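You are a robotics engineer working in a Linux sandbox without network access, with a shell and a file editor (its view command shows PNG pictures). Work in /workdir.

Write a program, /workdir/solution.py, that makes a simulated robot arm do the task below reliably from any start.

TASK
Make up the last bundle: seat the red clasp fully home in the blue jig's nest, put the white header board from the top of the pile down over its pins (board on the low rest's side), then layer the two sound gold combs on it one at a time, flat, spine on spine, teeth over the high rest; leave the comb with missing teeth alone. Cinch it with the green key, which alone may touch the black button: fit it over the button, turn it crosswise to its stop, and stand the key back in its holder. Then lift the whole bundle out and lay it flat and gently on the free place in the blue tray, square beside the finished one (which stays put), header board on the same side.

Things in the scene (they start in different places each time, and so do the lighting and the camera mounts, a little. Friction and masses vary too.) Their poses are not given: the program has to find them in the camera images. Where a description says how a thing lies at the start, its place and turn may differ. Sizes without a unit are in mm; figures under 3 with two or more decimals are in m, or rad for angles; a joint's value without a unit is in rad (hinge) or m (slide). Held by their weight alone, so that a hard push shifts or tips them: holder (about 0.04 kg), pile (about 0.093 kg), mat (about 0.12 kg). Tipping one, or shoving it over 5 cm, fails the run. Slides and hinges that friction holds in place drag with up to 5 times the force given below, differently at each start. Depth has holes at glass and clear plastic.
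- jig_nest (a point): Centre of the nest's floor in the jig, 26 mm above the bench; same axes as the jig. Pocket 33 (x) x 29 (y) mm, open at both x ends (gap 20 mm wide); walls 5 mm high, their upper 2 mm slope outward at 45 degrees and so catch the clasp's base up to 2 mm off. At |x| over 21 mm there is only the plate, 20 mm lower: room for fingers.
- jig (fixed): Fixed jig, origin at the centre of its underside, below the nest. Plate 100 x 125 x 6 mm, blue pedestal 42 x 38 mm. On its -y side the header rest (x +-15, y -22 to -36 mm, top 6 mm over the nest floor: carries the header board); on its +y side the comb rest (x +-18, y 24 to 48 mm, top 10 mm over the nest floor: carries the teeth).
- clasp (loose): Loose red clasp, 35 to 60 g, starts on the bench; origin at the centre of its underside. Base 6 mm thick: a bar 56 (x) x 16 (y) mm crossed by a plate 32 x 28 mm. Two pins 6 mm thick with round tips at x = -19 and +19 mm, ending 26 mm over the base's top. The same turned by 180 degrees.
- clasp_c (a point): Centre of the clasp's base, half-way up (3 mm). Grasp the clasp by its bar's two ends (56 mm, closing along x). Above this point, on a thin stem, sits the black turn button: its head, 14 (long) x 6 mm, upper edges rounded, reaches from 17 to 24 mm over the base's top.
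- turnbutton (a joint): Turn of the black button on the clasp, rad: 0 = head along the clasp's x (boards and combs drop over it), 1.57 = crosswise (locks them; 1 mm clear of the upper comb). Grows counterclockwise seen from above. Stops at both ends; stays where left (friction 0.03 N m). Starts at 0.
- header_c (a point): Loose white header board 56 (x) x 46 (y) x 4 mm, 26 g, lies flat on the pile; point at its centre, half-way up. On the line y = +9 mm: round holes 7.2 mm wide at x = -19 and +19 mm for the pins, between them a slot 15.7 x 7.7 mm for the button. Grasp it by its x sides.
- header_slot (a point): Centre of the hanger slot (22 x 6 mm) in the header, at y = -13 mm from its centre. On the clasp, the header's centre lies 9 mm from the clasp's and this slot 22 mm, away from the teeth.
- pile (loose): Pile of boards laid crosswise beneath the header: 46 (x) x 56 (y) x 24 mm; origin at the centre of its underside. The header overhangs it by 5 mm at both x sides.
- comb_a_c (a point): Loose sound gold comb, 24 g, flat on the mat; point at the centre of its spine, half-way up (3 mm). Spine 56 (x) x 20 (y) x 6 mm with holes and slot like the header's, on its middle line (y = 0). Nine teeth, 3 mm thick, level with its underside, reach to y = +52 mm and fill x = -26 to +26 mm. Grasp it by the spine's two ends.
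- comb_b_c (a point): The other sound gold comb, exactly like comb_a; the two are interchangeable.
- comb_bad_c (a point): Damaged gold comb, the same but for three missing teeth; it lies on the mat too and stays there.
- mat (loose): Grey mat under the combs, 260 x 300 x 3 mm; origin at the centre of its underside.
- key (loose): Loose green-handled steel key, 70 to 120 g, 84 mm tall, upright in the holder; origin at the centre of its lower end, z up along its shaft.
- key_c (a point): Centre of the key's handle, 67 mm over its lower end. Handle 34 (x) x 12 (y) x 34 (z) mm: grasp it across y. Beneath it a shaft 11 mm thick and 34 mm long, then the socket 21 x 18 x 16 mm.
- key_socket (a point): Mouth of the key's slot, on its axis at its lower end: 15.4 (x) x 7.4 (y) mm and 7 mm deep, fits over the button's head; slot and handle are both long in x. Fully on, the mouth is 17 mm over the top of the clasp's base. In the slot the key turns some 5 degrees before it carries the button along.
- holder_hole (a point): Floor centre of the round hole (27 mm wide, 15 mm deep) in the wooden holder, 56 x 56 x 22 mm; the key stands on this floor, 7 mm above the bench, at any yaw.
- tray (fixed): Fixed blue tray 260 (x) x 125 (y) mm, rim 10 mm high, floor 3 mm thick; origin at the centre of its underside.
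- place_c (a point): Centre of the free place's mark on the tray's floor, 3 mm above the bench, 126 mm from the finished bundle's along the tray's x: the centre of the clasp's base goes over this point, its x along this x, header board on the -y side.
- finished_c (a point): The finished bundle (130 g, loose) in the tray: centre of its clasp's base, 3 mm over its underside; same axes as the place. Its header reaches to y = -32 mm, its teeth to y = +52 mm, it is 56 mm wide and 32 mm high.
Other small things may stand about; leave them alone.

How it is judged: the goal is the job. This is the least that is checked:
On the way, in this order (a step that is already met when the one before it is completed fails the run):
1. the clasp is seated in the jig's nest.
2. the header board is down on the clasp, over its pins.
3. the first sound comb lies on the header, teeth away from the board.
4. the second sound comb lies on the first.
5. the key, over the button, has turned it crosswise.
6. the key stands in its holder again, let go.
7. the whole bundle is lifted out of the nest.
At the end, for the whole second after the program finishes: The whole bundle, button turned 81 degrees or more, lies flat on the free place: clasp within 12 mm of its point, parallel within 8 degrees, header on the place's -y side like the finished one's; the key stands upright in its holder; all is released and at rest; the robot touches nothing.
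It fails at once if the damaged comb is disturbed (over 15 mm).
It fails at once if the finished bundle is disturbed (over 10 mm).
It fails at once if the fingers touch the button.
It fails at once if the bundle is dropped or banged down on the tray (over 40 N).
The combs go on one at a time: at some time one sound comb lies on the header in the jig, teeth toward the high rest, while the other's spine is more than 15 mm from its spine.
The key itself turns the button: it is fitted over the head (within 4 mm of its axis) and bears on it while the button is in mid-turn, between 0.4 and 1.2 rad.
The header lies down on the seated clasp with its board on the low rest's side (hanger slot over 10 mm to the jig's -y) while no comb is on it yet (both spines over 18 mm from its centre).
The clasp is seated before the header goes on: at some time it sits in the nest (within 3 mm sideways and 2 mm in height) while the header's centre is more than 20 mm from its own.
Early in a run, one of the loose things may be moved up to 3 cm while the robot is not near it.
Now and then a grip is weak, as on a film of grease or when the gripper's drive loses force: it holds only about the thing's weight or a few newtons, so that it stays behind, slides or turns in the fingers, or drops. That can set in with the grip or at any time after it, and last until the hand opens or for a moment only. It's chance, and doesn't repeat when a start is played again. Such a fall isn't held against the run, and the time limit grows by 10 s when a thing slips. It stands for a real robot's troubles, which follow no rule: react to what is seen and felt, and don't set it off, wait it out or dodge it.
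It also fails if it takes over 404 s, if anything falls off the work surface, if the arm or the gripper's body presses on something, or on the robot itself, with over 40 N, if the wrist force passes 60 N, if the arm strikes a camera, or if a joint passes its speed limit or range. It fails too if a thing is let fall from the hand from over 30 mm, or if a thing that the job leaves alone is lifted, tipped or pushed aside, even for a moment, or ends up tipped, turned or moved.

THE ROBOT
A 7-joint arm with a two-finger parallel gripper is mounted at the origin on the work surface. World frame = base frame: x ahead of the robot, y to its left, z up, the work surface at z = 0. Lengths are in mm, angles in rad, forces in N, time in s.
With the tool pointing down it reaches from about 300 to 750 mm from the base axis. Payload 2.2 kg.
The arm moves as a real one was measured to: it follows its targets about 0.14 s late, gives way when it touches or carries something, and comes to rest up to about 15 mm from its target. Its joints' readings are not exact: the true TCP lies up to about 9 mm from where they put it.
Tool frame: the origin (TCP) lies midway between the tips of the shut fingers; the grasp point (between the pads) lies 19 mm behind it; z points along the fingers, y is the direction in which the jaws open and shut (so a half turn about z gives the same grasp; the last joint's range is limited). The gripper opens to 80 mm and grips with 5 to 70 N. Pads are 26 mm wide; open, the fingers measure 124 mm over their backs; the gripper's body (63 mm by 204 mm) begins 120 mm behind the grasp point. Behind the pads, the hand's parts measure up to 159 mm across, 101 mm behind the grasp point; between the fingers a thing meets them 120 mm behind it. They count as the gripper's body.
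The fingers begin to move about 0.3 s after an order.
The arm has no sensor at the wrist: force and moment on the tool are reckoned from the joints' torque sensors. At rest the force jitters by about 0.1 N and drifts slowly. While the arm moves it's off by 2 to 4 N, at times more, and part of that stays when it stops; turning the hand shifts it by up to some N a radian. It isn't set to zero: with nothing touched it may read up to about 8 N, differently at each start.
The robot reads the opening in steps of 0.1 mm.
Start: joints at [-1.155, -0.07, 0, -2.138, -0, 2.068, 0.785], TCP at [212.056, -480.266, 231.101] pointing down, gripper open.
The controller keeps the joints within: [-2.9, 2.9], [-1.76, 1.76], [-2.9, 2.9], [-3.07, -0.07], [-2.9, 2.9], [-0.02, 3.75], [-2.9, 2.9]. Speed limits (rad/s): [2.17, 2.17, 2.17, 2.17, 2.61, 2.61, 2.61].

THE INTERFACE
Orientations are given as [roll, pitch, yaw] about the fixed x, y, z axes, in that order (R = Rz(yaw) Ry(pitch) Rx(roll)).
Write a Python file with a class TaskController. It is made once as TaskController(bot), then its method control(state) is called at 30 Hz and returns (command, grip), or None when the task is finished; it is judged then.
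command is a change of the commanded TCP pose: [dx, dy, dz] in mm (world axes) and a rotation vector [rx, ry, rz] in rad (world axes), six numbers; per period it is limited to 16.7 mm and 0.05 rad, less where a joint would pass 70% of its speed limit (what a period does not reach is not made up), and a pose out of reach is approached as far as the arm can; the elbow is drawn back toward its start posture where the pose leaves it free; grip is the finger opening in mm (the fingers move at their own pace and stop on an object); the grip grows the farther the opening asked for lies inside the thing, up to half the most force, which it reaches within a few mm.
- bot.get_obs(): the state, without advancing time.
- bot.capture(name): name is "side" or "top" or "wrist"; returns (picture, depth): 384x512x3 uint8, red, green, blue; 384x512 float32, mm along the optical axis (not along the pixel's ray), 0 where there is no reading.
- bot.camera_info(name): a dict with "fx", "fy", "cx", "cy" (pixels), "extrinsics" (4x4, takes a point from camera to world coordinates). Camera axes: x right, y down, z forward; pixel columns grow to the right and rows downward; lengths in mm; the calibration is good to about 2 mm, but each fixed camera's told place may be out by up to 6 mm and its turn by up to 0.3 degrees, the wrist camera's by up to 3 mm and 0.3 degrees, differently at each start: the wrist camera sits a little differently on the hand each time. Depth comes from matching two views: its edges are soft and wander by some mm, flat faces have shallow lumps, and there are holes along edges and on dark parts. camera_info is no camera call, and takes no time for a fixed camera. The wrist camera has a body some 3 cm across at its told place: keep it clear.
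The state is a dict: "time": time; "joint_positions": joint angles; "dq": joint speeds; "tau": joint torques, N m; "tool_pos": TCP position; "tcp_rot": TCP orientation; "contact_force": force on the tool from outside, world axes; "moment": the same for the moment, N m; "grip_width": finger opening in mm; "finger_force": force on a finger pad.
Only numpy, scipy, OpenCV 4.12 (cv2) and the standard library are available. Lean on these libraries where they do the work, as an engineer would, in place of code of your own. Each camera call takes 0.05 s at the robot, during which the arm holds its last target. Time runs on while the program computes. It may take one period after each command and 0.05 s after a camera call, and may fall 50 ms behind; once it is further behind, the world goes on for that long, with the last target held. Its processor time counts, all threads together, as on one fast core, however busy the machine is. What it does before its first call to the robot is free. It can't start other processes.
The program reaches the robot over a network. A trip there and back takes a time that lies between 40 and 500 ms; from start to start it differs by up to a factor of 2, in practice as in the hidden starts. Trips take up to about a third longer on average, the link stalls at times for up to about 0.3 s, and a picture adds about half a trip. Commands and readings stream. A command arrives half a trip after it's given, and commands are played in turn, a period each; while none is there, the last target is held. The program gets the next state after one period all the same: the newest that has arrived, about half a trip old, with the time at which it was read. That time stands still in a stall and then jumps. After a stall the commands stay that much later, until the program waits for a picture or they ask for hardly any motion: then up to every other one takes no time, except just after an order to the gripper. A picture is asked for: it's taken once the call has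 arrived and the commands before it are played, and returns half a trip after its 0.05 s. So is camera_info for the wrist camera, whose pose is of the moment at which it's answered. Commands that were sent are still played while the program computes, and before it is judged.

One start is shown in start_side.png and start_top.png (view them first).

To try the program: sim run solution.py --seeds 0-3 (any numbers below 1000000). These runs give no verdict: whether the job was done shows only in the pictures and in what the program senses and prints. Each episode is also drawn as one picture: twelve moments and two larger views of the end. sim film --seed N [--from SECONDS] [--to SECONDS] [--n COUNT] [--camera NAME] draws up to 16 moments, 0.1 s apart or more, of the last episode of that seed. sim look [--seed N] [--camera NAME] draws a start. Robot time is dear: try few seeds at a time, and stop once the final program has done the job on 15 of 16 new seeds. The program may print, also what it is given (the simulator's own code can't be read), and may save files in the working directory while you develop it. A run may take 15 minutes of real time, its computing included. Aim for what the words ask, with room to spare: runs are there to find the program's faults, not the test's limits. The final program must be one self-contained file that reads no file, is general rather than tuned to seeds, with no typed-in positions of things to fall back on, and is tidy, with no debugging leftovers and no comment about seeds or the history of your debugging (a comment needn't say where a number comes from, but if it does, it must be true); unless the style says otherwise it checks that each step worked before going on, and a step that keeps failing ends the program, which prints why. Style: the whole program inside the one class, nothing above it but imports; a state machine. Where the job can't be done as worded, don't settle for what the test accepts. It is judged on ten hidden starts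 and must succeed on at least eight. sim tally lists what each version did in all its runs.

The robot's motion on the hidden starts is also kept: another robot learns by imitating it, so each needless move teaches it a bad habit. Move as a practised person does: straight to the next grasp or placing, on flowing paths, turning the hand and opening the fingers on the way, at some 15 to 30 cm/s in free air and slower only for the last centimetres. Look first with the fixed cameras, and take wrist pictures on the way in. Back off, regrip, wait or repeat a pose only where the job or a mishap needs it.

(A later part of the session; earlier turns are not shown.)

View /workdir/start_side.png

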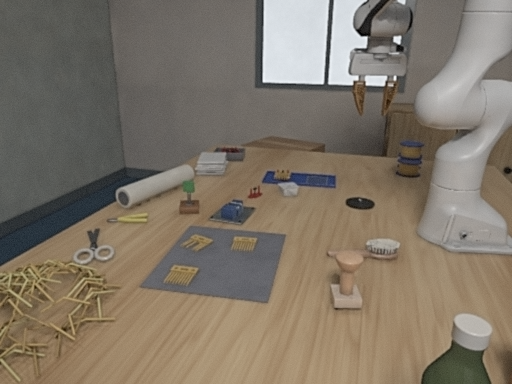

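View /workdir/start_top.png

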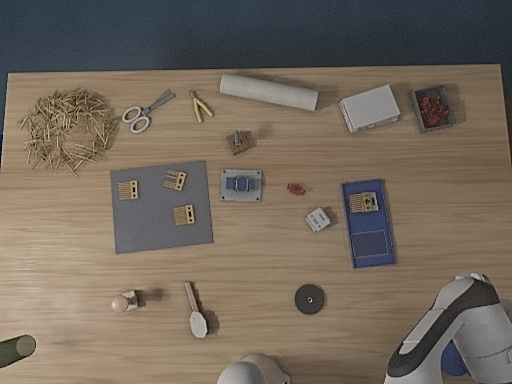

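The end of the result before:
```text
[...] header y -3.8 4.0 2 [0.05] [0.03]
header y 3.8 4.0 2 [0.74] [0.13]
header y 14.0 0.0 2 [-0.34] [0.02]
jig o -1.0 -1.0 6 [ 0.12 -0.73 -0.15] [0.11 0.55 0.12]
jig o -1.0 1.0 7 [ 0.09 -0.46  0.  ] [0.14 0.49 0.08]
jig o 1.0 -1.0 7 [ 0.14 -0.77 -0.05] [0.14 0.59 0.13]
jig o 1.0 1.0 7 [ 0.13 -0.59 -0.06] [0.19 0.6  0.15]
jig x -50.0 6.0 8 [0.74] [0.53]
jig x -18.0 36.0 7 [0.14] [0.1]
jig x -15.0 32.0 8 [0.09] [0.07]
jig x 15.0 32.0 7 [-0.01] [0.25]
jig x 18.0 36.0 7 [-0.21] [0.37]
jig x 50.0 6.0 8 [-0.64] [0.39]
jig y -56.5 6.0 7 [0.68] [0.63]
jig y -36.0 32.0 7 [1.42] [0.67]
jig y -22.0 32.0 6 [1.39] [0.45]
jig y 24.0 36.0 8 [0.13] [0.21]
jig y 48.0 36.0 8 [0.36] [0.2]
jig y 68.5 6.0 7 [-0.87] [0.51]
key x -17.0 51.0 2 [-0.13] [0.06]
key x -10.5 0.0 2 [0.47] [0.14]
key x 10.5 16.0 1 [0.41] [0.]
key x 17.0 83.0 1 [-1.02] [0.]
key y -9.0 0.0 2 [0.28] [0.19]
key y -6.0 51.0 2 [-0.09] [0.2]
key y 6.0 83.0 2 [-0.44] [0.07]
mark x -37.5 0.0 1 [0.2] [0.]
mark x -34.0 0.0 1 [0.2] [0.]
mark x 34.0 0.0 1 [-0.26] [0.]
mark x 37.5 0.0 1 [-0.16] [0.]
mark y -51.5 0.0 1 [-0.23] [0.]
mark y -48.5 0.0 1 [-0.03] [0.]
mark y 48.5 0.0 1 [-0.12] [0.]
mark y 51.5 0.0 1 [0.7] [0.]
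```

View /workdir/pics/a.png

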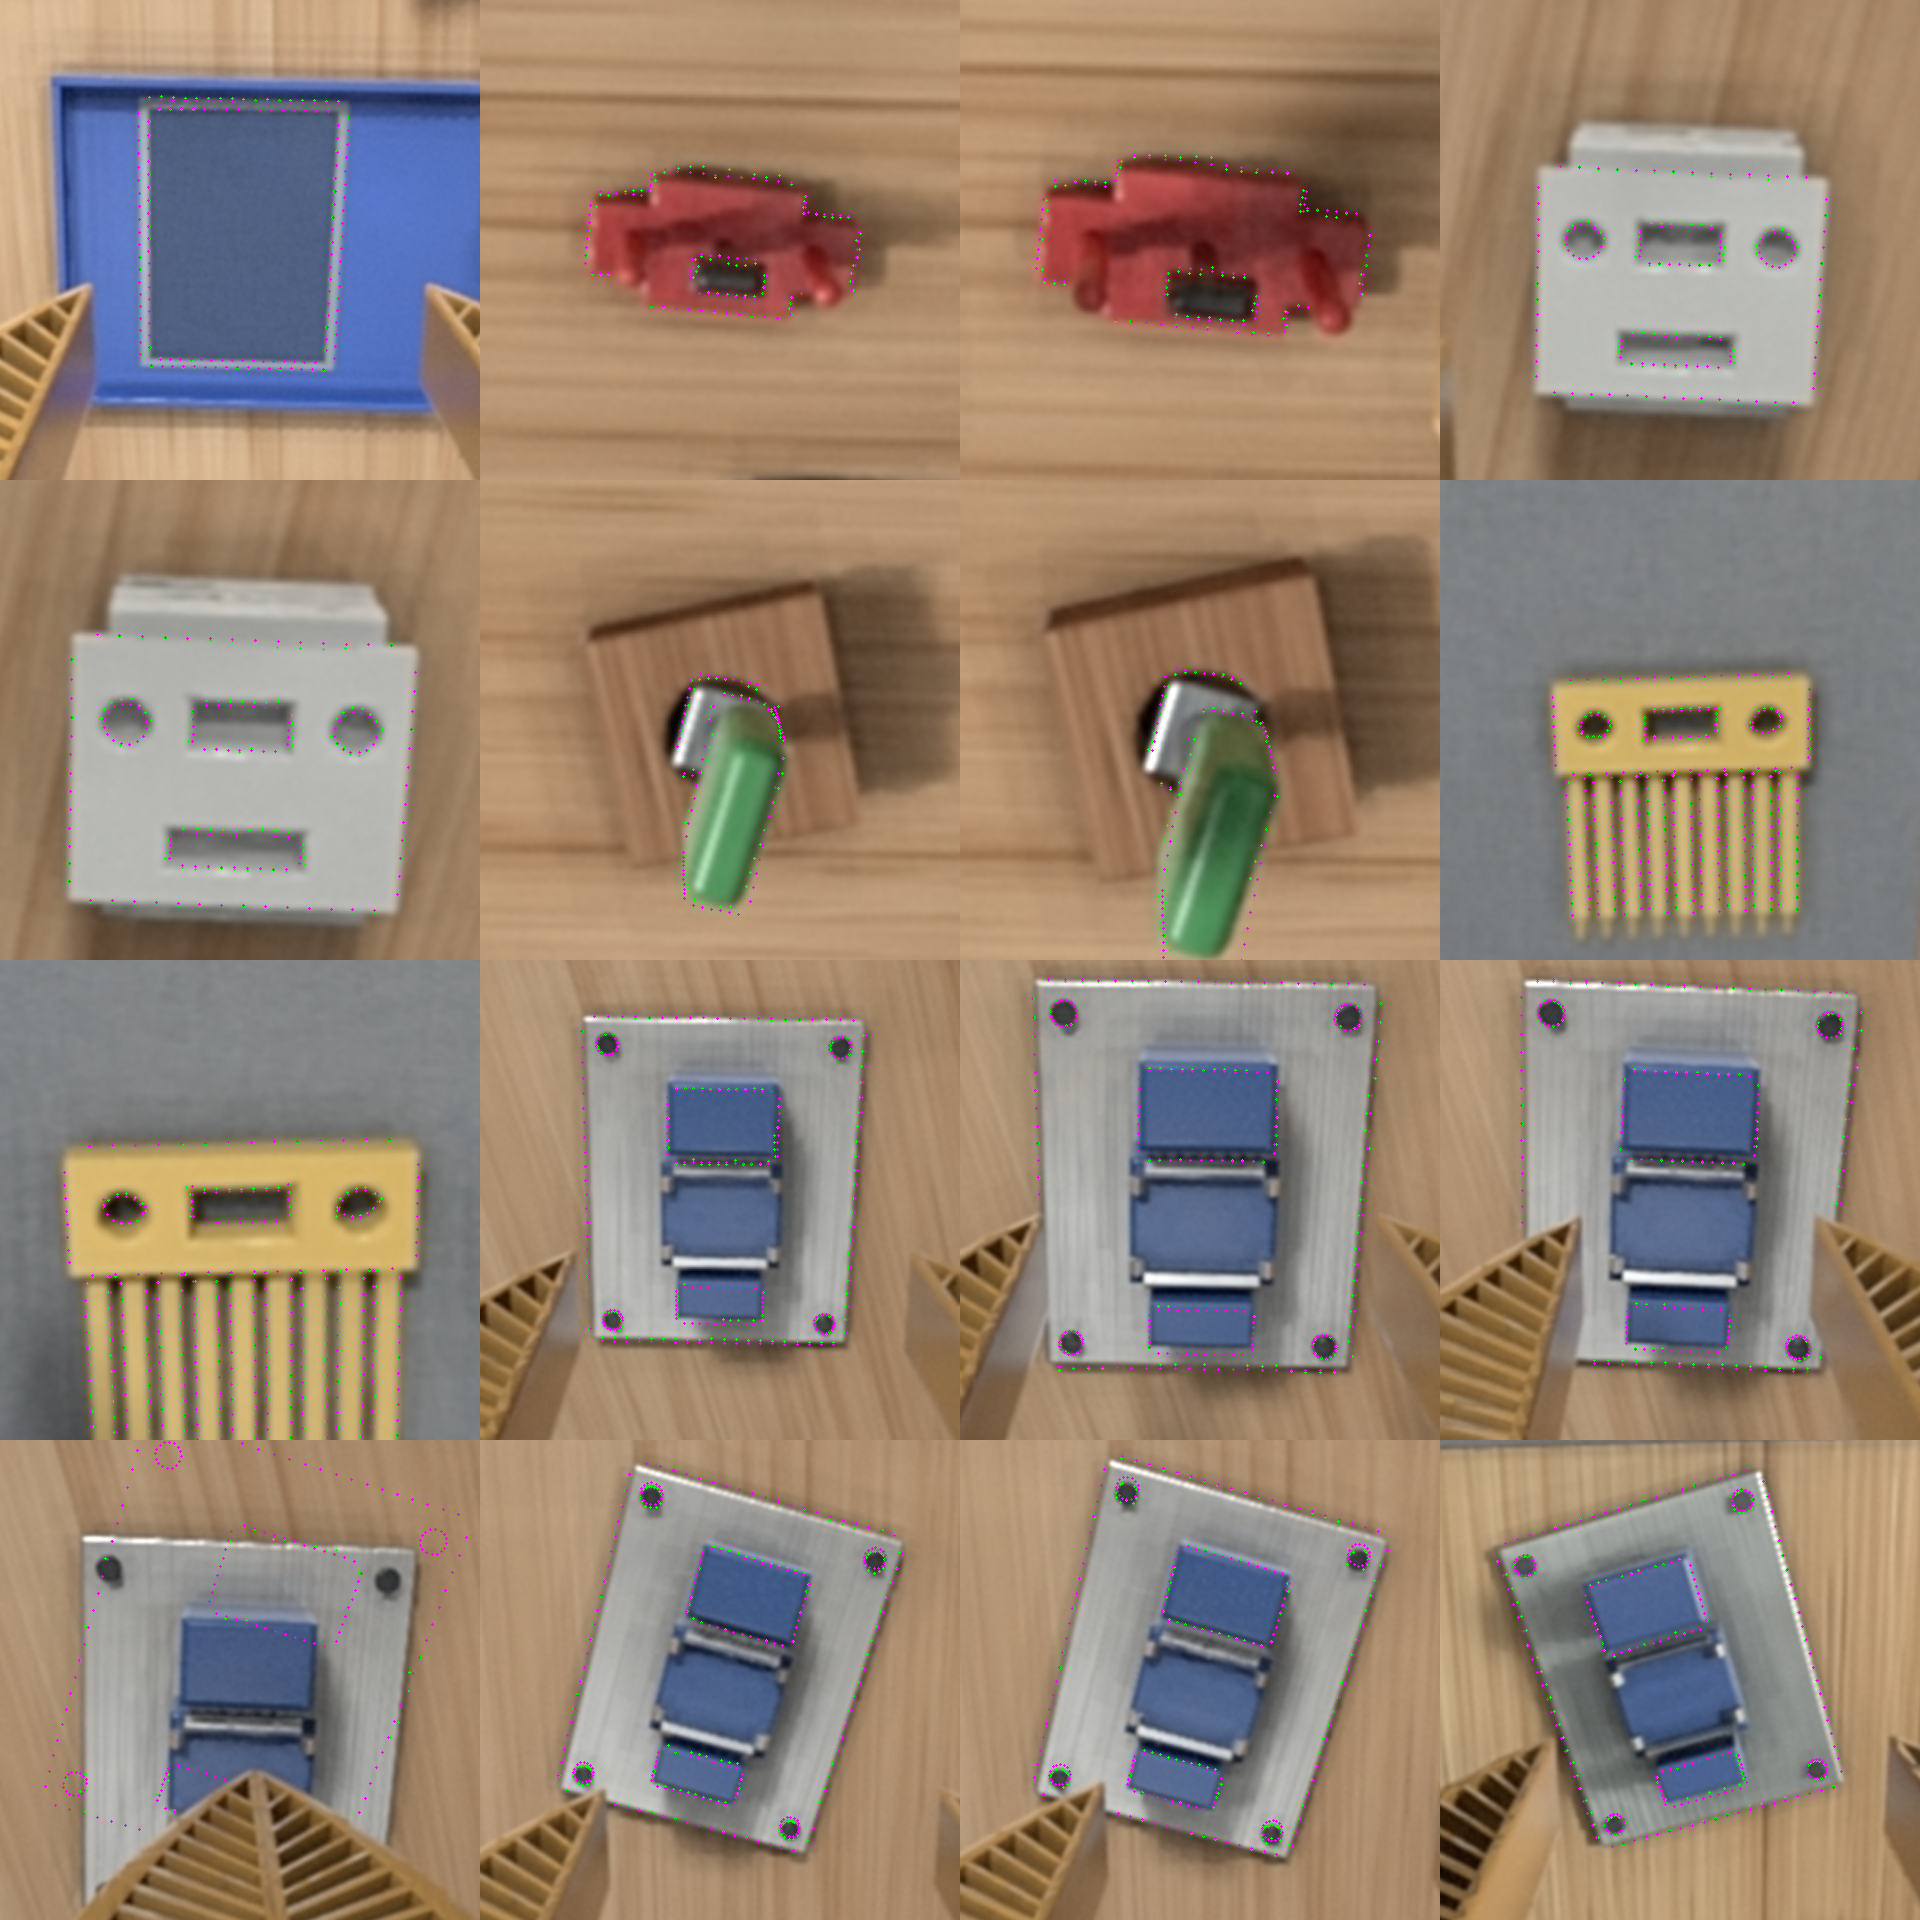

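```bash
cd /workdir; python3 - <<'E'
f='src/30_vision.py';s=open(f).read()
def rep(a,b):
    global s
    assert a in s,a
    s=s.replace(a,b)
rep("box(-50, 50, -56.5, 68.5)","box(-49.4, 49.4, -57.8, 65.8)");rep("(-47, 59)","(-49.5, 57.5)")
rep('''[(h, 0, 4, shade, "top") for h in holes + [box(-11, 11, -25, -19)[::-1]]]''','''[(h, 0, 4, shade, "top") for h in holes(0.45) + [box(-11.5, 11.5, -25.5, -18.5)[::-1]]]''')
rep('(board, 0, 4, white, "outline")','(board, 0, 4, white, "top")')
rep('for h in holes],','for h in holes(0.2)],');rep("box(x - 2, x + 2, 10, 48)","box(x - 1.8, x + 1.8, 10, 48)")
rep('''        holes = [h[::-1] for h in (disc(-19, 0, 3.6), disc(19, 0, 3.6), box(-7.85, 7.85, -3.85, 3.85))]
''','')
rep('''        red, black, white''','''        def holes(bevel):
            slot = box(-1, 1, -1, 1) * [7.85 + bevel, 3.85 + bevel]
            return [hole[::-1] for hole in (disc(-19, 0, 3.6 + bevel), disc(19, 0, 3.6 + bevel), slot)]

        red, black, white''')
rep('''(box(-10.5, 10.5, -9, 9), 0, 16, steel, "outline")''','''(box(-10.2, 10.2, -8.7, 8.7), 14, 16, steel, "top")''')
rep('''51, 83, green, "silhouette"''','''50, 84, green, "rounded"''');rep('"silhouette"','"rounded"')
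rep('''            ends = np.roll(outline, -1, 0)
''','''            radius = 3.0 if edges == "rounded" else 0.0
            outline, bottom, top = outline - radius * np.sign(outline), bottom + radius, top - radius
            ends = np.roll(outline, -1, 0)
''')
rep('''                points.append(a + np.outer''','''                outward = np.cross(b - a, a - eye)
                outward *= radius * np.sign(outward @ (a - [0, 0, (bottom + top) / 2])) / np.linalg.norm(outward)
                points.append(a + outward + np.outer''')
rep('''    def find_edges(self, view, kind, T, span):
        """For the model's visible edge points: the points, the edge pixels found within span, normals, weights."""
''','''    def edge_profiles(self, view, kind, T, span):
        """The model's visible edge points, their pixels and normals, and the contrast up to span pixels across."""
''')
a=s.index("        peaks = (contrast");b=s.index("    def face_depths")
s=s[:a]+'''        return points[seen], pixels[seen], normals[seen], offsets[2:-2], contrast[seen]

    def find_edges(self, view, kind, T, span):
        """For the model's visible edge points: the points, the edge pixels found within span, normals, weights."""
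        points, pixels, normals, offsets, contrast = self.edge_profiles(view, kind, T, span)
        peaks = (contrast[:, 1:-1] >= contrast[:, 2:]) & (contrast[:, 1:-1] > contrast[:, :-2])
        contrast, offsets = contrast[:, 1:-1] * peaks, offsets[1:-1]
        best = np.argmax(contrast * np.exp(-0.5 * (offsets / (0.7 * span)) ** 2), 1)
        weights = np.clip((contrast[np.arange(len(best)), best] - 4) / 12, 0, 1)
        return points, pixels + offsets[best, None] * normals, normals, weights

    def snap(self, view, kind, T, span):
        """T slid sideways, by up to span pixels, to where most of its edges meet contrast."""
        _, _, normals, offsets, contrast = self.edge_profiles(view, kind, T, span)
        shifts = np.mgrid[-span:span + 1, -span:span + 1].reshape(2, -1).T
        shifts = shifts[np.linalg.norm(shifts, axis=1) <= span]
        index = np.rint((normals @ shifts.T - offsets[0]) / (offsets[1] - offsets[0])).astype(int)
        votes = np.take_along_axis(np.sqrt(np.minimum(contrast, 30)), index, 1).sum(0)
        pixel = self.project(view, T[:3, 3])[0] + shifts[np.argmax(votes)]
        return self.shifted(T, np.r_[self.on_level(view, pixel, T[2, 3]) - T[:3, 3], 0, 0, 0])

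'''+s[b:]
rep("tilt=0.004):","tilt=0.004, slack=10):")
rep('''        step, agreement = np.zeros(6), 0.0
''','''        face, depths = self.face_depths(view, kind, start)
        if len(face) > 10:
            ratio = np.median(depths / self.project(view, self.apply(start, face))[1])
            start = self.shifted(start, np.r_[(ratio - 1) * (self.apply(start, face).mean(0) - view.camera[:3, 3]), 0, 0, 0])
        start = self.snap(view, kind, start, slack)
        step, agreement = np.zeros(6), 0.0
''')
rep("for span in (5, 3, 2, 2)","for span in (4, 3, 2, 2)")
open(f,'w').write(s)
E
cat > src/20_motion.py <<'E'
    # ------------------------------------------------------------------ arm servo

    def kinematics(self, q):
        """Tool pose, and the Jacobians (mm, rad) of the TCP and of the flange."""
        T, axes, origins = np.eye(4), [], []
        for (a, d, twist), angle in zip(self.LINKS, q):
            ca, sa, c, s = 1 - abs(twist), twist, np.cos(angle), np.sin(angle)
            T = T @ [[c, -s, 0, a], [s * ca, c * ca, -sa, -d * sa], [s * sa, c * sa, ca, d * ca], [0, 0, 0, 1]]
            axes.append(T[:3, 2])
            origins.append(T[:3, 3])
        tcp, flange = (np.vstack([np.cross(axes, T[:3, 3] + length * T[:3, 2] - origins).T, np.transpose(axes)])
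                       for length in (self.TOOL_LENGTH, self.FLANGE_LENGTH))
        return T @ self.pose([0, 0, self.TOOL_LENGTH], -np.pi / 4), tcp, flange

    def hand_pose(self, aim):
        """Tool pose for an aim [x, y, z, yaw, pitch]; pitch is about the closing axis, 0 pointing down."""
        T = self.pose(aim)
        T[:3, :3] = Rotation.from_euler("ZXY", [aim[3], np.pi, aim[4]]).as_matrix()
        return T

    def read_hand(self, state):
        T = self.pose(state["tool_pos"])
        T[:3, :3] = Rotation.from_euler("xyz", state["tcp_rot"]).as_matrix()
        return T

    def update_trim(self):
        """While the hand moves slowly, take up what is left between the readings and the goals sent a lag ago."""
        ticks = int(self.lag * self.RATE)
        hand = self.read_hand(self.now)
        errors = np.array([self.difference(goal, hand) for goal in list(self.goals)[-ticks - 6:-ticks + 4:3]])
        if np.ptp(errors[:, :3], axis=0).max() < 18 and np.ptp(errors[:, 5]) < 0.08:
            change = np.clip(self.trim, errors.min(0) - self.TRIM_SLACK, errors.max(0) + self.TRIM_SLACK) - self.trim
            self.trim = np.clip(self.trim + 0.1 * self.trim_axes * change, -self.TRIM_LIMIT, self.TRIM_LIMIT)

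    def servo(self):
        """The command that brings the hand to self.aim.

        The arm acts as springs pulling joints against dry friction. A model of it is moved along
        the aim, and the command leads the model by the stretch that friction and sag call for.
        """
        self.update_trim()
        self.goals.append(self.shifted(self.hand_pose(self.aim), self.trim))
        T, tcp, flange = self.kinematics(self.q_model)
        flange[:3] /= 1000
        give = np.linalg.inv(np.diag(self.JOINT_SPRING) + flange.T @ np.diag(self.HAND_SPRING) @ flange)
        load = self.FRICTION_BIAS + (self.SAG_FORCE + self.carried_weight()) * flange[2]
        advance = np.linalg.lstsq(tcp, self.difference(self.goals[-1], T), rcond=None)[0]
        commanded, commanded_tcp, _ = self.kinematics(self.q_command)
        elbow, commanded_elbow = null_space(tcp)[:, 0], null_space(commanded_tcp)[:, 0]
        elbow_pull = self.ELBOW_PULL * (self.q_start - self.q_command)

        def outcome(swing):
            dq = advance + swing * elbow
            sliding = np.clip(self.sliding + np.clip(dq / self.REVERSAL, -0.4, 0.4), -1, 1)
            return dq, sliding, self.q_model + dq + give @ (load + self.FRICTION * sliding) - self.q_command

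        dq, self.sliding, change = outcome(brentq(lambda s: commanded_elbow @ (outcome(s)[2] - elbow_pull), -1, 1, xtol=1e-7))
        twist = commanded_tcp @ change
        change /= max(1, np.linalg.norm(twist[:3]) / 16, np.linalg.norm(twist[3:]) / 0.049, max(abs(change) / self.JOINT_STEP))
        self.q_model, self.q_command = self.q_model + dq, self.q_command + change
        return self.difference(self.kinematics(self.q_command)[0], commanded)

    # ------------------------------------------------------------------ moves (generators: one yield per period)

    def pause(self, seconds):
        for _ in range(round(seconds * self.RATE)):
            yield

    def wait_until(self, condition, seconds):
        for _ in self.pause(seconds):
            if condition():
                return True
            yield
        return False

    def duration(self, delta):
        """Time for a smooth stroke at the free-air speeds."""
        length, turn = np.linalg.norm(delta[:3]), np.linalg.norm(delta[3:])
        return max(0.2, np.sqrt(length / 150), length / self.SPEED + 0.15, np.sqrt(turn / 1.2), turn / self.TURN_SPEED)

    def blend(self, strokes):
        """The aims, period by period, of overlapping smooth strokes (delta, start time, duration)."""
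        times = np.arange(1, max(start + span for _, start, span in strokes) * self.RATE + 1) / self.RATE
        grid = np.linspace(0, 1, 201)
        ease = np.cumsum(np.sin(np.pi / 2 * np.clip(np.minimum(grid, 1 - grid) / 0.36, 0, 1)))
        return self.aim + sum(np.outer(np.interp((times - start) / span, grid, ease / ease[-1]), delta)
                              for delta, start, span in strokes)

    def follow(self, path):
        for aim in path:
            self.aim = aim.copy()
            yield

    def glide(self, goal, seconds=None):
        delta = goal - self.aim
        yield from self.follow(self.blend([(delta, 0, seconds or self.duration(delta))]))

    def obstacles(self):
        """Top points of all that stands on the bench."""
        key = self.known["holder"][:3, 3] * [1, 1, 0] + [0, 0, 22 if self.held is not None and self.step.part == "key" else 91]
        pins = self.apply(self.known["jig"], [(x, 0, 58 if self.step_index else 36) for x in (-19, 19)])
        return np.vstack([self.skyline, pins, key + 22 * np.array([[1, 0, 0], [-1, 0, 0], [0, 1, 0], [0, -1, 0]])])

    def travel(self, goal):
        """Up, across and down in one flowing move, as low and as rounded as the things on the way allow."""
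        things = self.obstacles()
        hang = self.step.grip_at[2] if self.held is not None else 0
        across = (goal - self.aim) * (1 - self.UP)

        def floor(path):
            near = cdist(path[:, :2], things[:, :2]) < 66
            return np.max(near * things[:, 2], axis=1) + hang + 11

        def clear(path):
            under_way = (cdist(path * self.SWEEP, [self.aim * self.SWEEP, goal * self.SWEEP]) > [1.5, 5]).all(1)
            return np.all((path[:, 2] > floor(path) - 4) | ~under_way)

        top = max(self.aim[2], goal[2], floor(np.linspace(self.aim, goal, 40)).max())
        up, down = (top - self.aim[2]) * self.UP, (goal[2] - top) * self.UP
        rise, cross, sink = (self.duration(delta) for delta in (up, across, down))
        cross = max(cross, abs(self.wrist_angle(goal) - self.wrist_angle(self.aim)) / 1.25)
        for start in np.linspace(0, rise, 9):
            strokes = [(up, 0, rise), (across, start, cross)]
            if clear(self.blend(strokes)):
                break
        for overlap in np.linspace(cross, 0, 14):
            path = self.blend(strokes + [(down, start + cross - overlap, max(sink, overlap))])
            if clear(path):
                break
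        self.trim_axes = self.NO_AXES
        yield from self.follow(path)

    def close_in(self, goal, clear_height):
        """Down to goal, lining up on the way while still above clear_height."""
        across, down = (goal - self.aim) * (1 - self.UP), (goal - self.aim) * self.UP
        cross, sink = max(0.3, self.duration(across)), 0.45 + abs(down[2]) / 110
        start = 0
        if np.linalg.norm(across * self.SWEEP) > 4:
            start = max(0, 0.85 * cross - sink * np.clip((self.aim[2] - clear_height) / max(1, -down[2]), 0, 1))
        self.trim_axes = self.ALL_AXES
        yield from self.follow(self.blend([(across, 0, cross), (down, start, sink)]))

    def lower_until_stopped(self, lowest, speed, lead):
        """Lower the aim toward a height until the hand has come to rest; returns the hand's height.

        The aim stays within lead of the hand, which bounds the push to about 0.6 N for each mm of lead.
        """
        heights = deque(maxlen=8)
        self.trim_axes = self.NO_AXES
        aims = deque([np.inf], maxlen=int(self.lag * self.RATE))
        while True:
            height = self.now["tool_pos"][2]
            self.aim[2] = min(self.aim[2], max(self.aim[2] - speed / self.RATE, height - lead, lowest))
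            aims.append(self.aim[2])
            if self.fresh:
                heights.append(height)
            if len(heights) == heights.maxlen and heights[0] - height < 0.25 and aims[0] - aims[-1] < 0.5:
                return height
            yield

    def wrist_angle(self, aim):
        """The last joint's angle at an aim."""
        return np.arctan2(aim[1], aim[0]) + np.pi / 4 - aim[3]

    def reachable_yaws(self, point, yaw, period):
        """The hand yaws, equal to yaw but for multiples of period, that the last joint allows at a point."""
        yaws = self.wrap(yaw, period) + period * np.arange(-2, 3)
        return [y for y in yaws if abs(self.wrist_angle([*point[:3], y])) < self.WRIST_RANGE]

    def wrist_view(self, settle):
        """Let the hand come to rest and take a wrist picture. Its round trip also tells the link's delay."""
        self.trim_axes = self.NO_AXES
        yield from self.pause(settle)
        asked = self.now["time"]
        picture, depth = self.bot.capture("wrist")
        self.now = self.bot.get_obs()
        self.trips.append((self.now["time"] - asked - 0.05) / 1.7)
        self.lag = np.clip(np.median(self.trips), 0.04, 0.7) + 0.22
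        hand = self.read_hand(self.now)
        view = self.make_view(picture, depth, self.wrist_info, hand @ self.mount)
        view.hand = hand
        return view

E
cat > src/00_head.py <<'E'
from collections import deque
from types import SimpleNamespace

import cv2
import numpy as np
from scipy.linalg import null_space
from scipy.optimize import brentq, least_squares
from scipy.spatial.distance import cdist
from scipy.spatial.transform import Rotation


class TaskController:
    """Makes up a comb bundle in the jig, cinches it with the key and lays it in the tray.

    A state machine takes each step of the job through
        approach -> grasp -> carry -> insert -> release      (the key: ... insert -> turn -> carry ...)
    and goes to recover when a thing leaves the fingers. A state is a generator that yields once
    a period and returns the next state's name. Lengths are in mm and angles in rad.
    """

    RATE = 30
    SPEED, TURN_SPEED = 235.0, 1.03                 # means over a stroke in free air
    UP = np.array([0, 0, 1.0, 0, 0])
    SWEEP = np.array([1, 1, 0, 45, 45])             # sideways travel of fingers and parts per unit of aim
    MAX_SETBACKS = 5

    # The arm: link offsets and quarter twists, and its springs and friction (SI units) as measured.
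    LINKS = ((0, 333, 0), (0, 0, -1), (0, 316, 1), (82.5, 0, 1), (-82.5, 384, -1), (0, 0, 1), (88, 0, 1))
    FLANGE_LENGTH, TOOL_LENGTH, WRIST_RANGE = 100.0, 312.3, 2.82
    JOINT_STEP = np.repeat([2.17, 2.61], [4, 3]) * 0.68 / RATE
    JOINT_SPRING = np.array([29.9, 35.8, 46.4, 36.3, 34.5, 21.8, 10.3])
    HAND_SPRING = np.repeat([387.0, 14.6], 3)
    FRICTION = np.array([1.1, 1.52, 0.64, 1.25, 0.84, 0.33, 0.38])
    FRICTION_BIAS = np.array([-0.35, -0.29, 0.06, -0.48, 0.03, -0.14, 0.03])
    SAG_FORCE = 1.92
    REVERSAL = np.array([3, 3, 3, 4, 6, 5, 10]) * 1e-4      # travel over which a joint's friction is taken up
    ELBOW_PULL = 0.025 * np.array([0, 1, 1, 1, 1, 1, 0])
    TRIM_SLACK = np.array([0.12, 0.12, 0.2, 0.003, 0.003, 0.002])
    TRIM_LIMIT = np.repeat([12.0, 0.05], 3)
    ALL_AXES, NO_AXES = np.ones(6), np.zeros(6)

    # The things.
    TEETH = range(-24, 25, 6)
    PLACE_PITCH = 126
    MARK_OFFSET = 10                                # the painted mark's centre lies this far +y of the clasps' line
    RELIEF = {"key": 45}                            # how far a thing's own faces may stand before its edges

    def __init__(self, bot):
        cv2.setNumThreads(1)
        self.bot = bot
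        self.models = self.build_models()
        self.steps = self.build_steps()
        self.step_index, self.setbacks = 0, 0
        self.known = {}                             # latest pose of each thing
        self.skyline = np.zeros((0, 3))
        self.held = None                            # pose of the gripped thing in the tool frame
        self.goal = None                            # aim at which the current grasp or placing ends
        self.touched_bench = False

        self.now, self.fresh = bot.get_obs(), True
        self.q_start = np.array(self.now["joint_positions"])
        self.q_model, self.q_command, self.sliding = self.q_start, self.q_start, np.zeros(7)
        self.aim, self.grip = np.r_[self.now["tool_pos"], self.now["tcp_rot"][2], 0], 80.0
        self.goals = deque([self.hand_pose(self.aim)] * 40, maxlen=40)
        self.trim, self.trim_axes = np.zeros(6), self.NO_AXES
        self.trips, self.lag = [], 0.55
        self.wrist_info = bot.camera_info("wrist")
        self.mount = np.linalg.inv(self.read_hand(self.now)) @ self.wrist_info["extrinsics"]
        self.enter("survey")

    @staticmethod
    def build_steps():
        """The job. Heights are those of the part's underside in the target's frame.

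        grip_at: the TCP in the part's frame; grip_yaw: the hand's yaw less the part's; top: the part's height;
        period: the turn after which it fits again; hover: where the target is looked at;
        entry: where it first meets the target; seat: where it ends.
        """
        def step(name, part, target, hover, entry, seat, **special):
            usual = dict(grip_at=(0, 0, 0.8), grip_yaw=np.pi / 2, width=56, opening=70, top=6, period=2 * np.pi, weight=0.25)
            return SimpleNamespace(name=name, part=part, target=target, hover=hover, entry=entry, seat=seat, **usual | special)

        key = dict(grip_at=(0, 0, 52), grip_yaw=0, width=12, opening=36, top=84, period=np.pi, weight=0.95)
        return [step("clasp", "clasp", "jig", 52, 31, 26, period=np.pi, weight=0.45, opening=74),
                step("header", "header", "jig", 75, 58, 32, grip_at=(0, -3, -0.7), top=4),
                step("first comb", "comb", "jig", 75, 58, 36),
                step("second comb", "comb", "jig", 75, 58, 42),
                step("key", "key", "jig", 73, 56, 49, **key),
                step("key", "key", "holder", 45, 22, 7, **key),
                step("bundle", "bundle", "mark", 48, 5, 0, grip_at=(0, 0, 1.5), top=22, weight=1.2)]

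    def control(self, state):
        self.fresh, self.now = state["time"] > self.now["time"], state
        if self.held is not None and state["grip_width"] < self.step.width - 5:
            self.held = None
            self.enter(self.setback("it left the fingers", "recover"))
        while self.state != "done":
            try:
                next(self.activity)
                return self.servo(), self.grip
            except StopIteration as finished:
                self.enter(finished.value)
        return None

    def enter(self, state):
        self.state = state
        self.activity = None if state == "done" else getattr(self, "state_" + state)()

    @property
    def step(self):
        return self.steps[self.step_index]

    def carried_weight(self):
        return 0.0 if self.held is None else self.step.weight

    def next_step(self, state):
        self.step_index, self.setbacks = self.step_index + 1, 0
        return state

    def give_up(self, reason):
        print(f"Stopping at the {self.step.name}: {reason}.")
        return "done"

    def setback(self, reason, state):
        """Go on with the given state, unless this step has failed too often."""
        self.setbacks += 1
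        if self.setbacks > self.MAX_SETBACKS:
            return self.give_up(f"too many failed tries, in the last one {reason}")
        print(f"{self.step.name}: {reason}; trying again.")
        return state

E
cat > src/10_states.py <<'E'
    # ------------------------------------------------------------------ states

    def state_survey(self):
        """Find everything with the top camera."""
        info = self.bot.camera_info("top")
        view = self.make_view(*self.bot.capture("top"), info, np.array(info["extrinsics"]))
        found = {kind: [T for T, score in self.search(view, kind) if score > 0.4]
                 for kind in ("clasp", "header", "comb", "key", "jig", "tray")}
        missing = [kind for kind, poses in found.items() if len(poses) < (3 if kind == "comb" else 1)]
        if missing:
            yield
            return self.setback("the top camera does not show: " + ", ".join(missing), "survey")
        self.known = {kind: found[kind][0] for kind in ("clasp", "header", "key", "jig")}
        self.known["mark"] = found["tray"][0]
        self.known["holder"] = self.pose(self.known["key"][:3, 3] * [1, 1, 0])
        combs = sorted(found["comb"][:3], key=lambda T: self.teeth_shares(view, T).sum())
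        self.known.update(zip(("damaged comb", "first comb", "second comb"), combs))
        self.skyline = self.standing_points(view)
        return "approach"

    def standing_points(self, view):
        """Points of the top picture that stand clear of the bench, without the arm and the key."""
        pixels = np.dstack(np.meshgrid(np.arange(view.depth.shape[1]), np.arange(view.depth.shape[0])))
        points = view.camera[:3, 3] + self.rays(view, pixels) * cv2.medianBlur(view.depth, 3)[..., None]
        arm = cv2.dilate(np.uint8(points[..., 2] > 180), np.ones((15, 15))) > 0
        points = points[::2, ::2][~arm[::2, ::2]]
        radius = np.hypot(points[:, 0], points[:, 1])
        beside_key = np.linalg.norm(points[:, :2] - self.known["key"][:2, 3], axis=1) > 45
        return points[(points[:, 2] > 18) & (radius > 220) & (radius < 850) & beside_key]

    def grasp_aim(self, part):
        """The aim that grasps the part, from the side that needs the least turning there and on to its target."""
        step, target = self.step, self.known[self.step.target]
        point = self.apply(part, step.grip_at)

        def turning(yaw):
            onward = self.placing_yaws(target, yaw - self.yaw_of(part))
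            return abs(yaw - self.aim[3]) + min((abs(y - yaw) for y in onward), default=100)

        return np.r_[point, min(self.reachable_yaws(point, self.yaw_of(part) + step.grip_yaw, np.pi), key=turning), 0]

    def placing_yaws(self, target, grip_yaw):
        """The hand yaws that put the part square on its target; for the key, with room left to turn it."""
        yaws = self.reachable_yaws(target[:3, 3], self.yaw_of(target) + grip_yaw, self.step.period)
        if self.step.part == "key":
            return [y for y in yaws if self.wrist_angle([*target[:3, 3], y + 1.85]) > -self.WRIST_RANGE]
        return yaws

    def state_approach(self):
        """Go over the part with the fingers open and locate it with the wrist camera."""
        step, part = self.step, self.known[self.step.name]
        self.grip = step.opening
        above = self.grasp_aim(part)
        above[2] = max(part[2, 3] + step.top + 30, 55)
        yield from self.travel(above)
        view = yield from self.wrist_view(0.2)
        if step.part == "bundle":
            part, agreement = self.fit(view, "bundle", part)
            print("button", np.degrees(self.button_turn(view, part)))
        else:
            rough, _ = self.match(view, step.part, part[:3, 3], 50, np.arange(0, step.period, 0.2))
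            part, agreement = self.fit(view, step.part, rough)
        if agreement < 0.45:
            return self.setback("it is not where it was", "recover")
        self.known[step.name] = part
        if step.part == "key":
            rough, _ = self.match(view, "holder", part[:3, 3] - [0, 0, 7], 8, np.arange(0, np.pi / 2, 0.15))
            self.known["holder"] = self.fit(view, "holder", rough)[0]
        return "grasp"

    def state_grasp(self):
        """Bring the fingers down beside the part and close them."""
        step, part = self.step, self.known[self.step.name]
        goal = self.grasp_aim(part)
        if self.touched_bench:
            yield from self.close_in(goal, part[2, 3] + step.top + 5)
            self.trim_axes = self.NO_AXES
        else:
            # The first grasp feels for the bench, which shows how high the camera really sits on the hand.
            yield from self.close_in(goal + 3 * self.UP, part[2, 3] + step.top + 5)
            error = (yield from self.lower_until_stopped(part[2, 3] - 6, 25, 16)) - part[2, 3]
            self.mount[2, 3] -= error
            part[2, 3] += error
            self.aim[2] = goal[2] + error
            self.touched_bench = True
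        self.grip = step.width - 8
        yield from self.pause(0.7)
        self.held = np.linalg.inv(self.read_hand(self.now)) @ part
        self.held[1, 3] = 0
        return "carry"

    def placing_aim(self):
        """The aim that seats the held part, level, on its target."""
        step, target = self.step, self.known[self.step.target]
        pitch = np.arctan2(self.held[0, 2], -self.held[2, 2])
        grip_yaw = -self.yaw_of(self.hand_pose([0, 0, 0, 0, pitch]) @ self.held)
        if step.target == "holder":
            yaw = self.aim[3]
        else:
            yaw = min(self.placing_yaws(target, grip_yaw), key=lambda y: abs(y - self.aim[3]))
        seat = self.apply(target, [0, -self.MARK_OFFSET / 2 if step.target == "mark" else 0, step.seat])
        return np.r_[seat - (self.hand_pose([0, 0, 0, yaw, pitch]) @ self.held)[:3, 3], yaw, pitch]

    def state_carry(self):
        """Carry the part over its target, and measure both in one wrist picture."""
        step = self.step
        yield from self.travel(self.placing_aim() + (step.hover - step.seat) * self.UP)
        view = yield from self.wrist_view(0.3)
        before = rough = self.known[step.target]
        if step.part in ("clasp", "bundle"):
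            rough, _ = self.match(view, step.target, before[:3, 3], 25, [self.yaw_of(before)])
        target, target_agreement = self.fit(view, step.target, rough)
        part, part_agreement = self.fit(view, step.part, view.hand @ self.held, tilt=0.01, slack=7)
        if target_agreement < 0.4 or part_agreement < 0.4:
            return self.give_up("not seen")
        self.known[step.target], self.held = target, np.linalg.inv(view.hand) @ part
        if step.part == "clasp":
            self.shift_mount(view.hand, [0, -self.held[1, 3], 0])
        return "insert"

    def shift_mount(self, hand, shift):
        """Correct the camera's place on the hand (tool axes), and with it what was just measured."""
        self.mount[:3, 3] += shift
        self.held[:3, 3] += shift
        self.known[self.step.target][:3, 3] += hand[:3, :3] @ shift

    def state_insert(self):
        """Line the part up just above its target and lower it until it stops."""
        step, goal = self.step, self.placing_aim()
        wanted = self.hand_pose(goal) @ self.held

        def lined_up():
            error = self.difference(self.read_hand(self.now) @ self.held, wanted)
            return np.hypot(*error[:2]) + 12 * abs(error[5]) < (0.6 if step.target == "jig" else 1.2)

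        gate = goal + (step.entry - step.seat + 3) * self.UP
        yield from self.close_in(gate, gate[2])
        yield from self.wait_until(lined_up, 3)
        height = yield from self.lower_until_stopped(goal[2] - 3.5, 26, 15)
        if height > goal[2] + 2.2:
            return self.setback(f"it stopped {height - goal[2]:.0f} mm short of its seat", "carry")
        self.aim[2] = height - 1
        return "turn" if (step.part, step.target) == ("key", "jig") else "release"

    def state_turn(self):
        """Turn the key about its own axis until the button's stop is felt."""
        start = self.aim.copy()
        axis = (self.hand_pose(start) @ self.held)[:3, 3]

        def turned(angle):
            return np.r_[self.apply(self.pose(axis, angle), start[:3] - axis), start[3] + angle, start[4]]

        for u in np.linspace(0, 1, 60):
            self.aim = turned(np.radians(99) * u * u * (3 - 2 * u))
            yield
        yield from self.pause(0.6)
        for a in np.linspace(99, 93, 8):
            self.aim = turned(np.radians(a))
            yield
        return self.next_step("carry")

    def state_release(self):
        """Let go; after the last step, rise clear."""
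        step = self.step
        self.known[step.name], self.held = self.read_hand(self.now) @ self.held, None
        self.grip = step.opening
        yield from self.pause(0.5)
        if step.part != "bundle":
            self.known["bundle"] = self.known["jig"] @ self.pose([0, 0, 26])
            return self.next_step("approach")
        yield from self.glide(self.aim + 70 * self.UP)
        view = yield from self.wrist_view(0.2)
        self.fit(view, "bundle", self.known["bundle"])
        self.fit(view, "mark", self.known["mark"])
        return "done"

    def state_recover(self):
        yield from self.pause(0.5)
        yield from self.wrist_view(0.2)
        return "done"

    def button_turn(self, view, bundle):
        """The angle, 0 to pi, at which the button's head covers the darkest pixels."""
        head = np.array([(x, y, 29) for x in np.linspace(-6.5, 6.5, 14) for y in np.linspace(-3, 3, 9)])

        def goldness(angle):
            pixels = self.project(view, self.apply(bundle @ self.pose([0, 0, 0], angle), head))[0]
            return self.sample(view.rgb, pixels)[:, 0].mean()

        return min(np.radians(np.arange(-30, 150)), key=goldness)

E
python3 - <<'E'
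f='/workdir/src/30_vision.py';s=open(f).read()
s=s.replace('''        for side in (-1, 1):
            at =''','''        models["bundle"] = [(board, 6, 10, white, None),
                            *[(outline, z0 + 16, z1 + 16, *rest) for outline, z0, z1, *rest in models["comb"][:-3]],
                            (box(-3, 3, -7, 7), 23, 29, black, None)]
        for side in (-1, 1):
            at =''')
s=s.replace('''                   "key": [(-12''','''                   "bundle": [(9, 14, -7, 7, 22), (-14, -9, -7, 7, 22), (-23, 23, -29, -27, 10)],
                   "key": [(-12''')
open(f,'w').write(s)
E
cat > src/dev.txt <<'E'

import pickle,traceback
Base=TaskController
def ps(T): return np.r_[T[:3,3],Rotation.from_matrix(T[:3,:3]).as_euler('xyz',degrees=True)]
class TaskController(Base):
    def __init__(s,bot):
        np.set_printoptions(precision=1,suppress=True,linewidth=170)
        s.L=[];s.V=[];s.F=[];s.E=[];s.T=[];super().__init__(bot);s.id='%.2f'%bot.camera_info('top')['extrinsics'][0,3];print('ID',s.id)
    def say(s,*a): s.T.append(' '.join(map(str,('%.1f'%s.now['time'],)+a)))
    def enter(s,st):
        s.say('==',s.step.name,st,'w %.1f'%s.now['grip_width']);s.E.append((len(s.L),s.step_index,st));super().enter(st)
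    def make_view(s,*a):
        s.V.append(a);return super().make_view(*a)
    def fit(s,view,kind,start,**k):
        T,a=super().fit(view,kind,start,**k);s.F.append((len(s.V)-1,kind,start.copy(),T.copy(),a,k,s.state,s.step_index,getattr(view,'hand',None)))
        s.say('   fit',len(s.V)-1,kind,'%.2f'%a,ps(T),'d',s.difference(T,start)*[1,1,1,57,57,57],'inhand',(np.linalg.inv(getattr(view,'hand',np.eye(4)))@T)[:3,3],'dq %.3f'%abs(s.now['dq']).max());return T,a
    def lower_until_stopped(s,lowest,*a,**k):
        e=lambda:s.difference(s.read_hand(s.now),s.hand_pose(s.aim))*[1,1,1,57,57,57]
        e0=e();f=s.now['contact_force'];h=yield from super().lower_until_stopped(lowest,*a,**k)
        s.say('   lower',e0,e(),'over lowest %.1f'%(h-lowest),'dF',s.now['contact_force']-f,'trim',s.trim[:3],'lag %.2f'%s.lag);return h
    def control(s,st):
        try:r=super().control(st)
        except Exception:print(traceback.format_exc());r=None
        if r is None or len(s.L)%300==299:
            pickle.dump(dict(L=s.L,V=s.V,F=s.F,E=s.E,mount=s.mount),open('/workdir/d/r%s.pk'%s.id,'wb'));open('/workdir/d/r%s.txt'%s.id,'w').write('\n'.join(s.T+['mount '+str(s.mount[:3,3])])+'\n')
        if r is not None:s.L.append((st,s.aim.copy(),s.trim.copy(),r,s.q_command,s.q_model,s.sliding))
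        return r
E
cat > go.sh <<'E'
cd /workdir; cat src/[0-9]*.py > solution.py; cat solution.py src/dev.txt $2 > dev.py
sim run dev.py --seeds $1 | tee d/last.txt | grep -v -e drawn -e printed -e ' ID '
awk '/^seed [0-9]+:/{s=$2;sub(":","",s)} / ID /{system("mv d/r"$2".pk d/run"s".pk; mv d/r"$2".txt d/run"s".txt")}' d/last.txt
E
cat > offsim.py <<'E'
from u import *
import os;os.system('cat src/[0-9]*.py > solution.py')
from solution import TaskController as TC
import time
class Bot:
    def __init__(s): s.q=o['st']['joint_positions'].copy();s.q0=s.q.copy();s.qc=s.q.copy();s.v=np.zeros(7);s.t=0;s.Q=[np.zeros(6)]*11
    def get_obs(s):
        T=fk(s.q,312.3)[0];return dict(o['st'],time=s.t,joint_positions=s.q.copy(),tool_pos=T[:3,3],tcp_rot=R.from_matrix(T[:3,:3]).as_euler('xyz'))
    def camera_info(s,n):return o[n+'_i']
    def capture(s,n):return o[n]
    def step(s,c):
        s.Q.append(c);c=s.Q.pop(0);T,J=fk(s.qc,312.3);p=T[:3,3]+c[:3];r=R.from_rotvec(c[3:])*R.from_matrix(T[:3,:3])
        for it in range(3):
            T,J=fk(s.qc,312.3);e=np.r_[p-T[:3,3],(r*R.from_matrix(T[:3,:3]).inv()).as_rotvec()];P=np.linalg.pinv(J);s.qc=s.qc+P@e+(it==0)*.024*(np.eye(7)-P@J)@((s.q0-s.qc)*[0,1,1,1,1,1,0])
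        J=fk(s.q,100)[1];J[:3]/=1e3;K=np.diag(TC.JOINT_SPRING)+J.T@np.diag(TC.HAND_SPRING)@J;M=np.diag(K)*.008;f=np.array([1.14,1.55,.68,1.28,.88,.35,.4])
        for i in range(20):
            h=1/600;v=s.v+h*(K@(s.qc-s.q-.14*s.v)-TC.FRICTION_BIAS*1.3-2.1*J[2])/M;s.v=np.sign(v)*np.maximum(abs(v)-h*f/M,0);s.q=s.q+h*s.v
        s.t+=1/30
class X(TC):
    def state_approach(s):
        for n in ('clasp','jig','header','jig','first comb','jig'):
            g=np.r_[s.known[n][:2,3],75,np.random.uniform(0,2),0];yield from s.travel(g);yield from s.pause(.9)
            g=g+[*np.random.randn(2)*2,-14,.01,0];yield from s.close_in(g,60);e=[]
            for i in range(5):e.append(np.linalg.norm(s.now['tool_pos'][:2]-g[:2]));yield from s.pause(.4)
            print(n,np.array(e))
        return 'done'
b=Bot();c=X(b);L=[];t0=time.time()
while (r:=c.control(b.get_obs())) is not None:b.step(r[0]);L.append(np.r_[c.aim[:3],b.get_obs()['tool_pos'],r[0][:3],c.trim[:3]])
print((time.time()-t0)/len(L));L=np.array(L)
E
python3 offsim.py; OMP_NUM_THREADS=1 python3 v.py | grep -e ^jig -e ^key -e ^header
```

```text
clasp [1.47 0.17 0.3  0.42 0.43]
jig [2.51 0.59 0.99 0.69 0.53]
header [1.41 0.98 0.5  0.23 0.32]
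jig [1.75 0.28 0.37 0.56 0.39]
first comb [3.12 4.14 3.14 0.73 0.73]
jig [2.49 1.08 4.54 2.46 0.07]
0.002792075857802511
header 0.78 [465.04 -87.9   28.31  -0.09   0.02  10.52] 0.99 0.011
header 0.82 [465.14 -87.13  28.22  -0.12  -0.01  10.54] 0.93 0.005
key 0.74 [569.04  60.3   11.42  -0.08  -0.08 166.43] 0.96 0.01
key 0.73 [568.77  60.53  11.29  -0.08  -0.05 166.64] 0.83 0.005
jig 0.76 [428.26  73.95   3.54   0.02   0.1  -16.6 ] 0.89 0.008
jig 0.76 [428.12  74.79   3.33   0.02   0.19 -16.56] 0.93 0.002
jig 0.69 [428.24  74.67   3.5   -0.01   0.19 -16.55] 0.9 0.001
jig 0.52 [436.87  95.11  -1.12  -0.18  -0.   -33.93] 0.17 0.003
jig 0.8 [428.79  72.93   3.17   0.15  -0.03 -16.58] 0.88 0.038
jig 0.77 [428.89  73.2    3.3   -0.06   0.01 -16.61] 0.87 0.002
jig 0.62 [427.27  53.74   3.35  -0.21  -0.24  15.41] 0.96 0.021
jig 0.63 [427.28  53.92   3.45  -0.26  -0.19  15.37] 0.97 0.002
header o -1.0 0 2 [0.06 0.1  0.  ] [0.02 0.01 0.09]
header o 1.0 0 2 [0.01 0.06 0.01] [0.04 0.05 0.05]
header x -28.0 4.0 2 [-0.1] [0.04]
header x -11.5 4.0 2 [-0.08] [0.02]
header x -8.3 4.0 2 [-0.08] [0.05]
header x 8.3 4.0 2 [0.15] [0.04]
header x 11.5 4.0 2 [0.04] [0.04]
header x 28.0 4.0 2 [0.08] [0.]
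header y -32.0 4.0 2 [-0.66] [0.01]
header y -25.5 4.0 2 [-0.06] [0.06]
header y -18.5 4.0 2 [0.07] [0.13]
header y -4.3 4.0 2 [0.24] [0.09]
header y 4.3 4.0 2 [0.05] [0.07]
header y 14.0 4.0 2 [0.42] [0.02]
jig o -1.0 -1.0 6 [-0.08  0.07 -0.11] [0.11 0.18 0.03]
jig o -1.0 1.0 7 [-0.01 -0.66 -0.02] [0.18 0.12 0.06]
jig o 1.0 -1.0 7 [ 0.   -0.04 -0.01] [0.17 0.3  0.1 ]
jig o 1.0 1.0 7 [ 0.04 -0.72 -0.06] [0.25 0.15 0.1 ]
jig x -49.4 6.0 8 [0.72] [0.35]
jig x -18.0 36.0 7 [0.09] [0.05]
jig x -15.0 32.0 8 [-0.] [0.13]
jig x 15.0 32.0 7 [-0.11] [0.33]
jig x 18.0 36.0 8 [-0.16] [0.31]
jig x 49.4 6.0 8 [-0.21] [0.24]
jig y -57.8 6.0 7 [0.31] [0.07]
jig y -36.0 32.0 8 [-0.19] [0.18]
jig y -22.0 32.0 7 [0.34] [0.16]
jig y 24.0 36.0 8 [-0.04] [0.24]
jig y 48.0 36.0 8 [0.15] [0.07]
jig y 65.8 6.0 7 [-0.11] [0.28]
key x -16.9 52.2 1 [0.65] [0.]
key x -16.9 52.4 1 [-0.29] [0.]
key x -10.2 16.0 2 [0.34] [0.09]
key x 10.2 16.0 1 [-0.26] [0.]
key x 16.7 82.3 1 [-0.35] [0.]
key x 16.8 82.0 1 [-0.12] [0.]
key y -8.7 16.0 2 [-0.6] [0.02]
key y -6.0 52.6 1 [0.28] [0.]
key y -6.0 52.7 1 [0.33] [0.]
key y 6.0 81.4 1 [-0.14] [0.]
key y 6.0 81.5 1 [-0.09] [0.]
```

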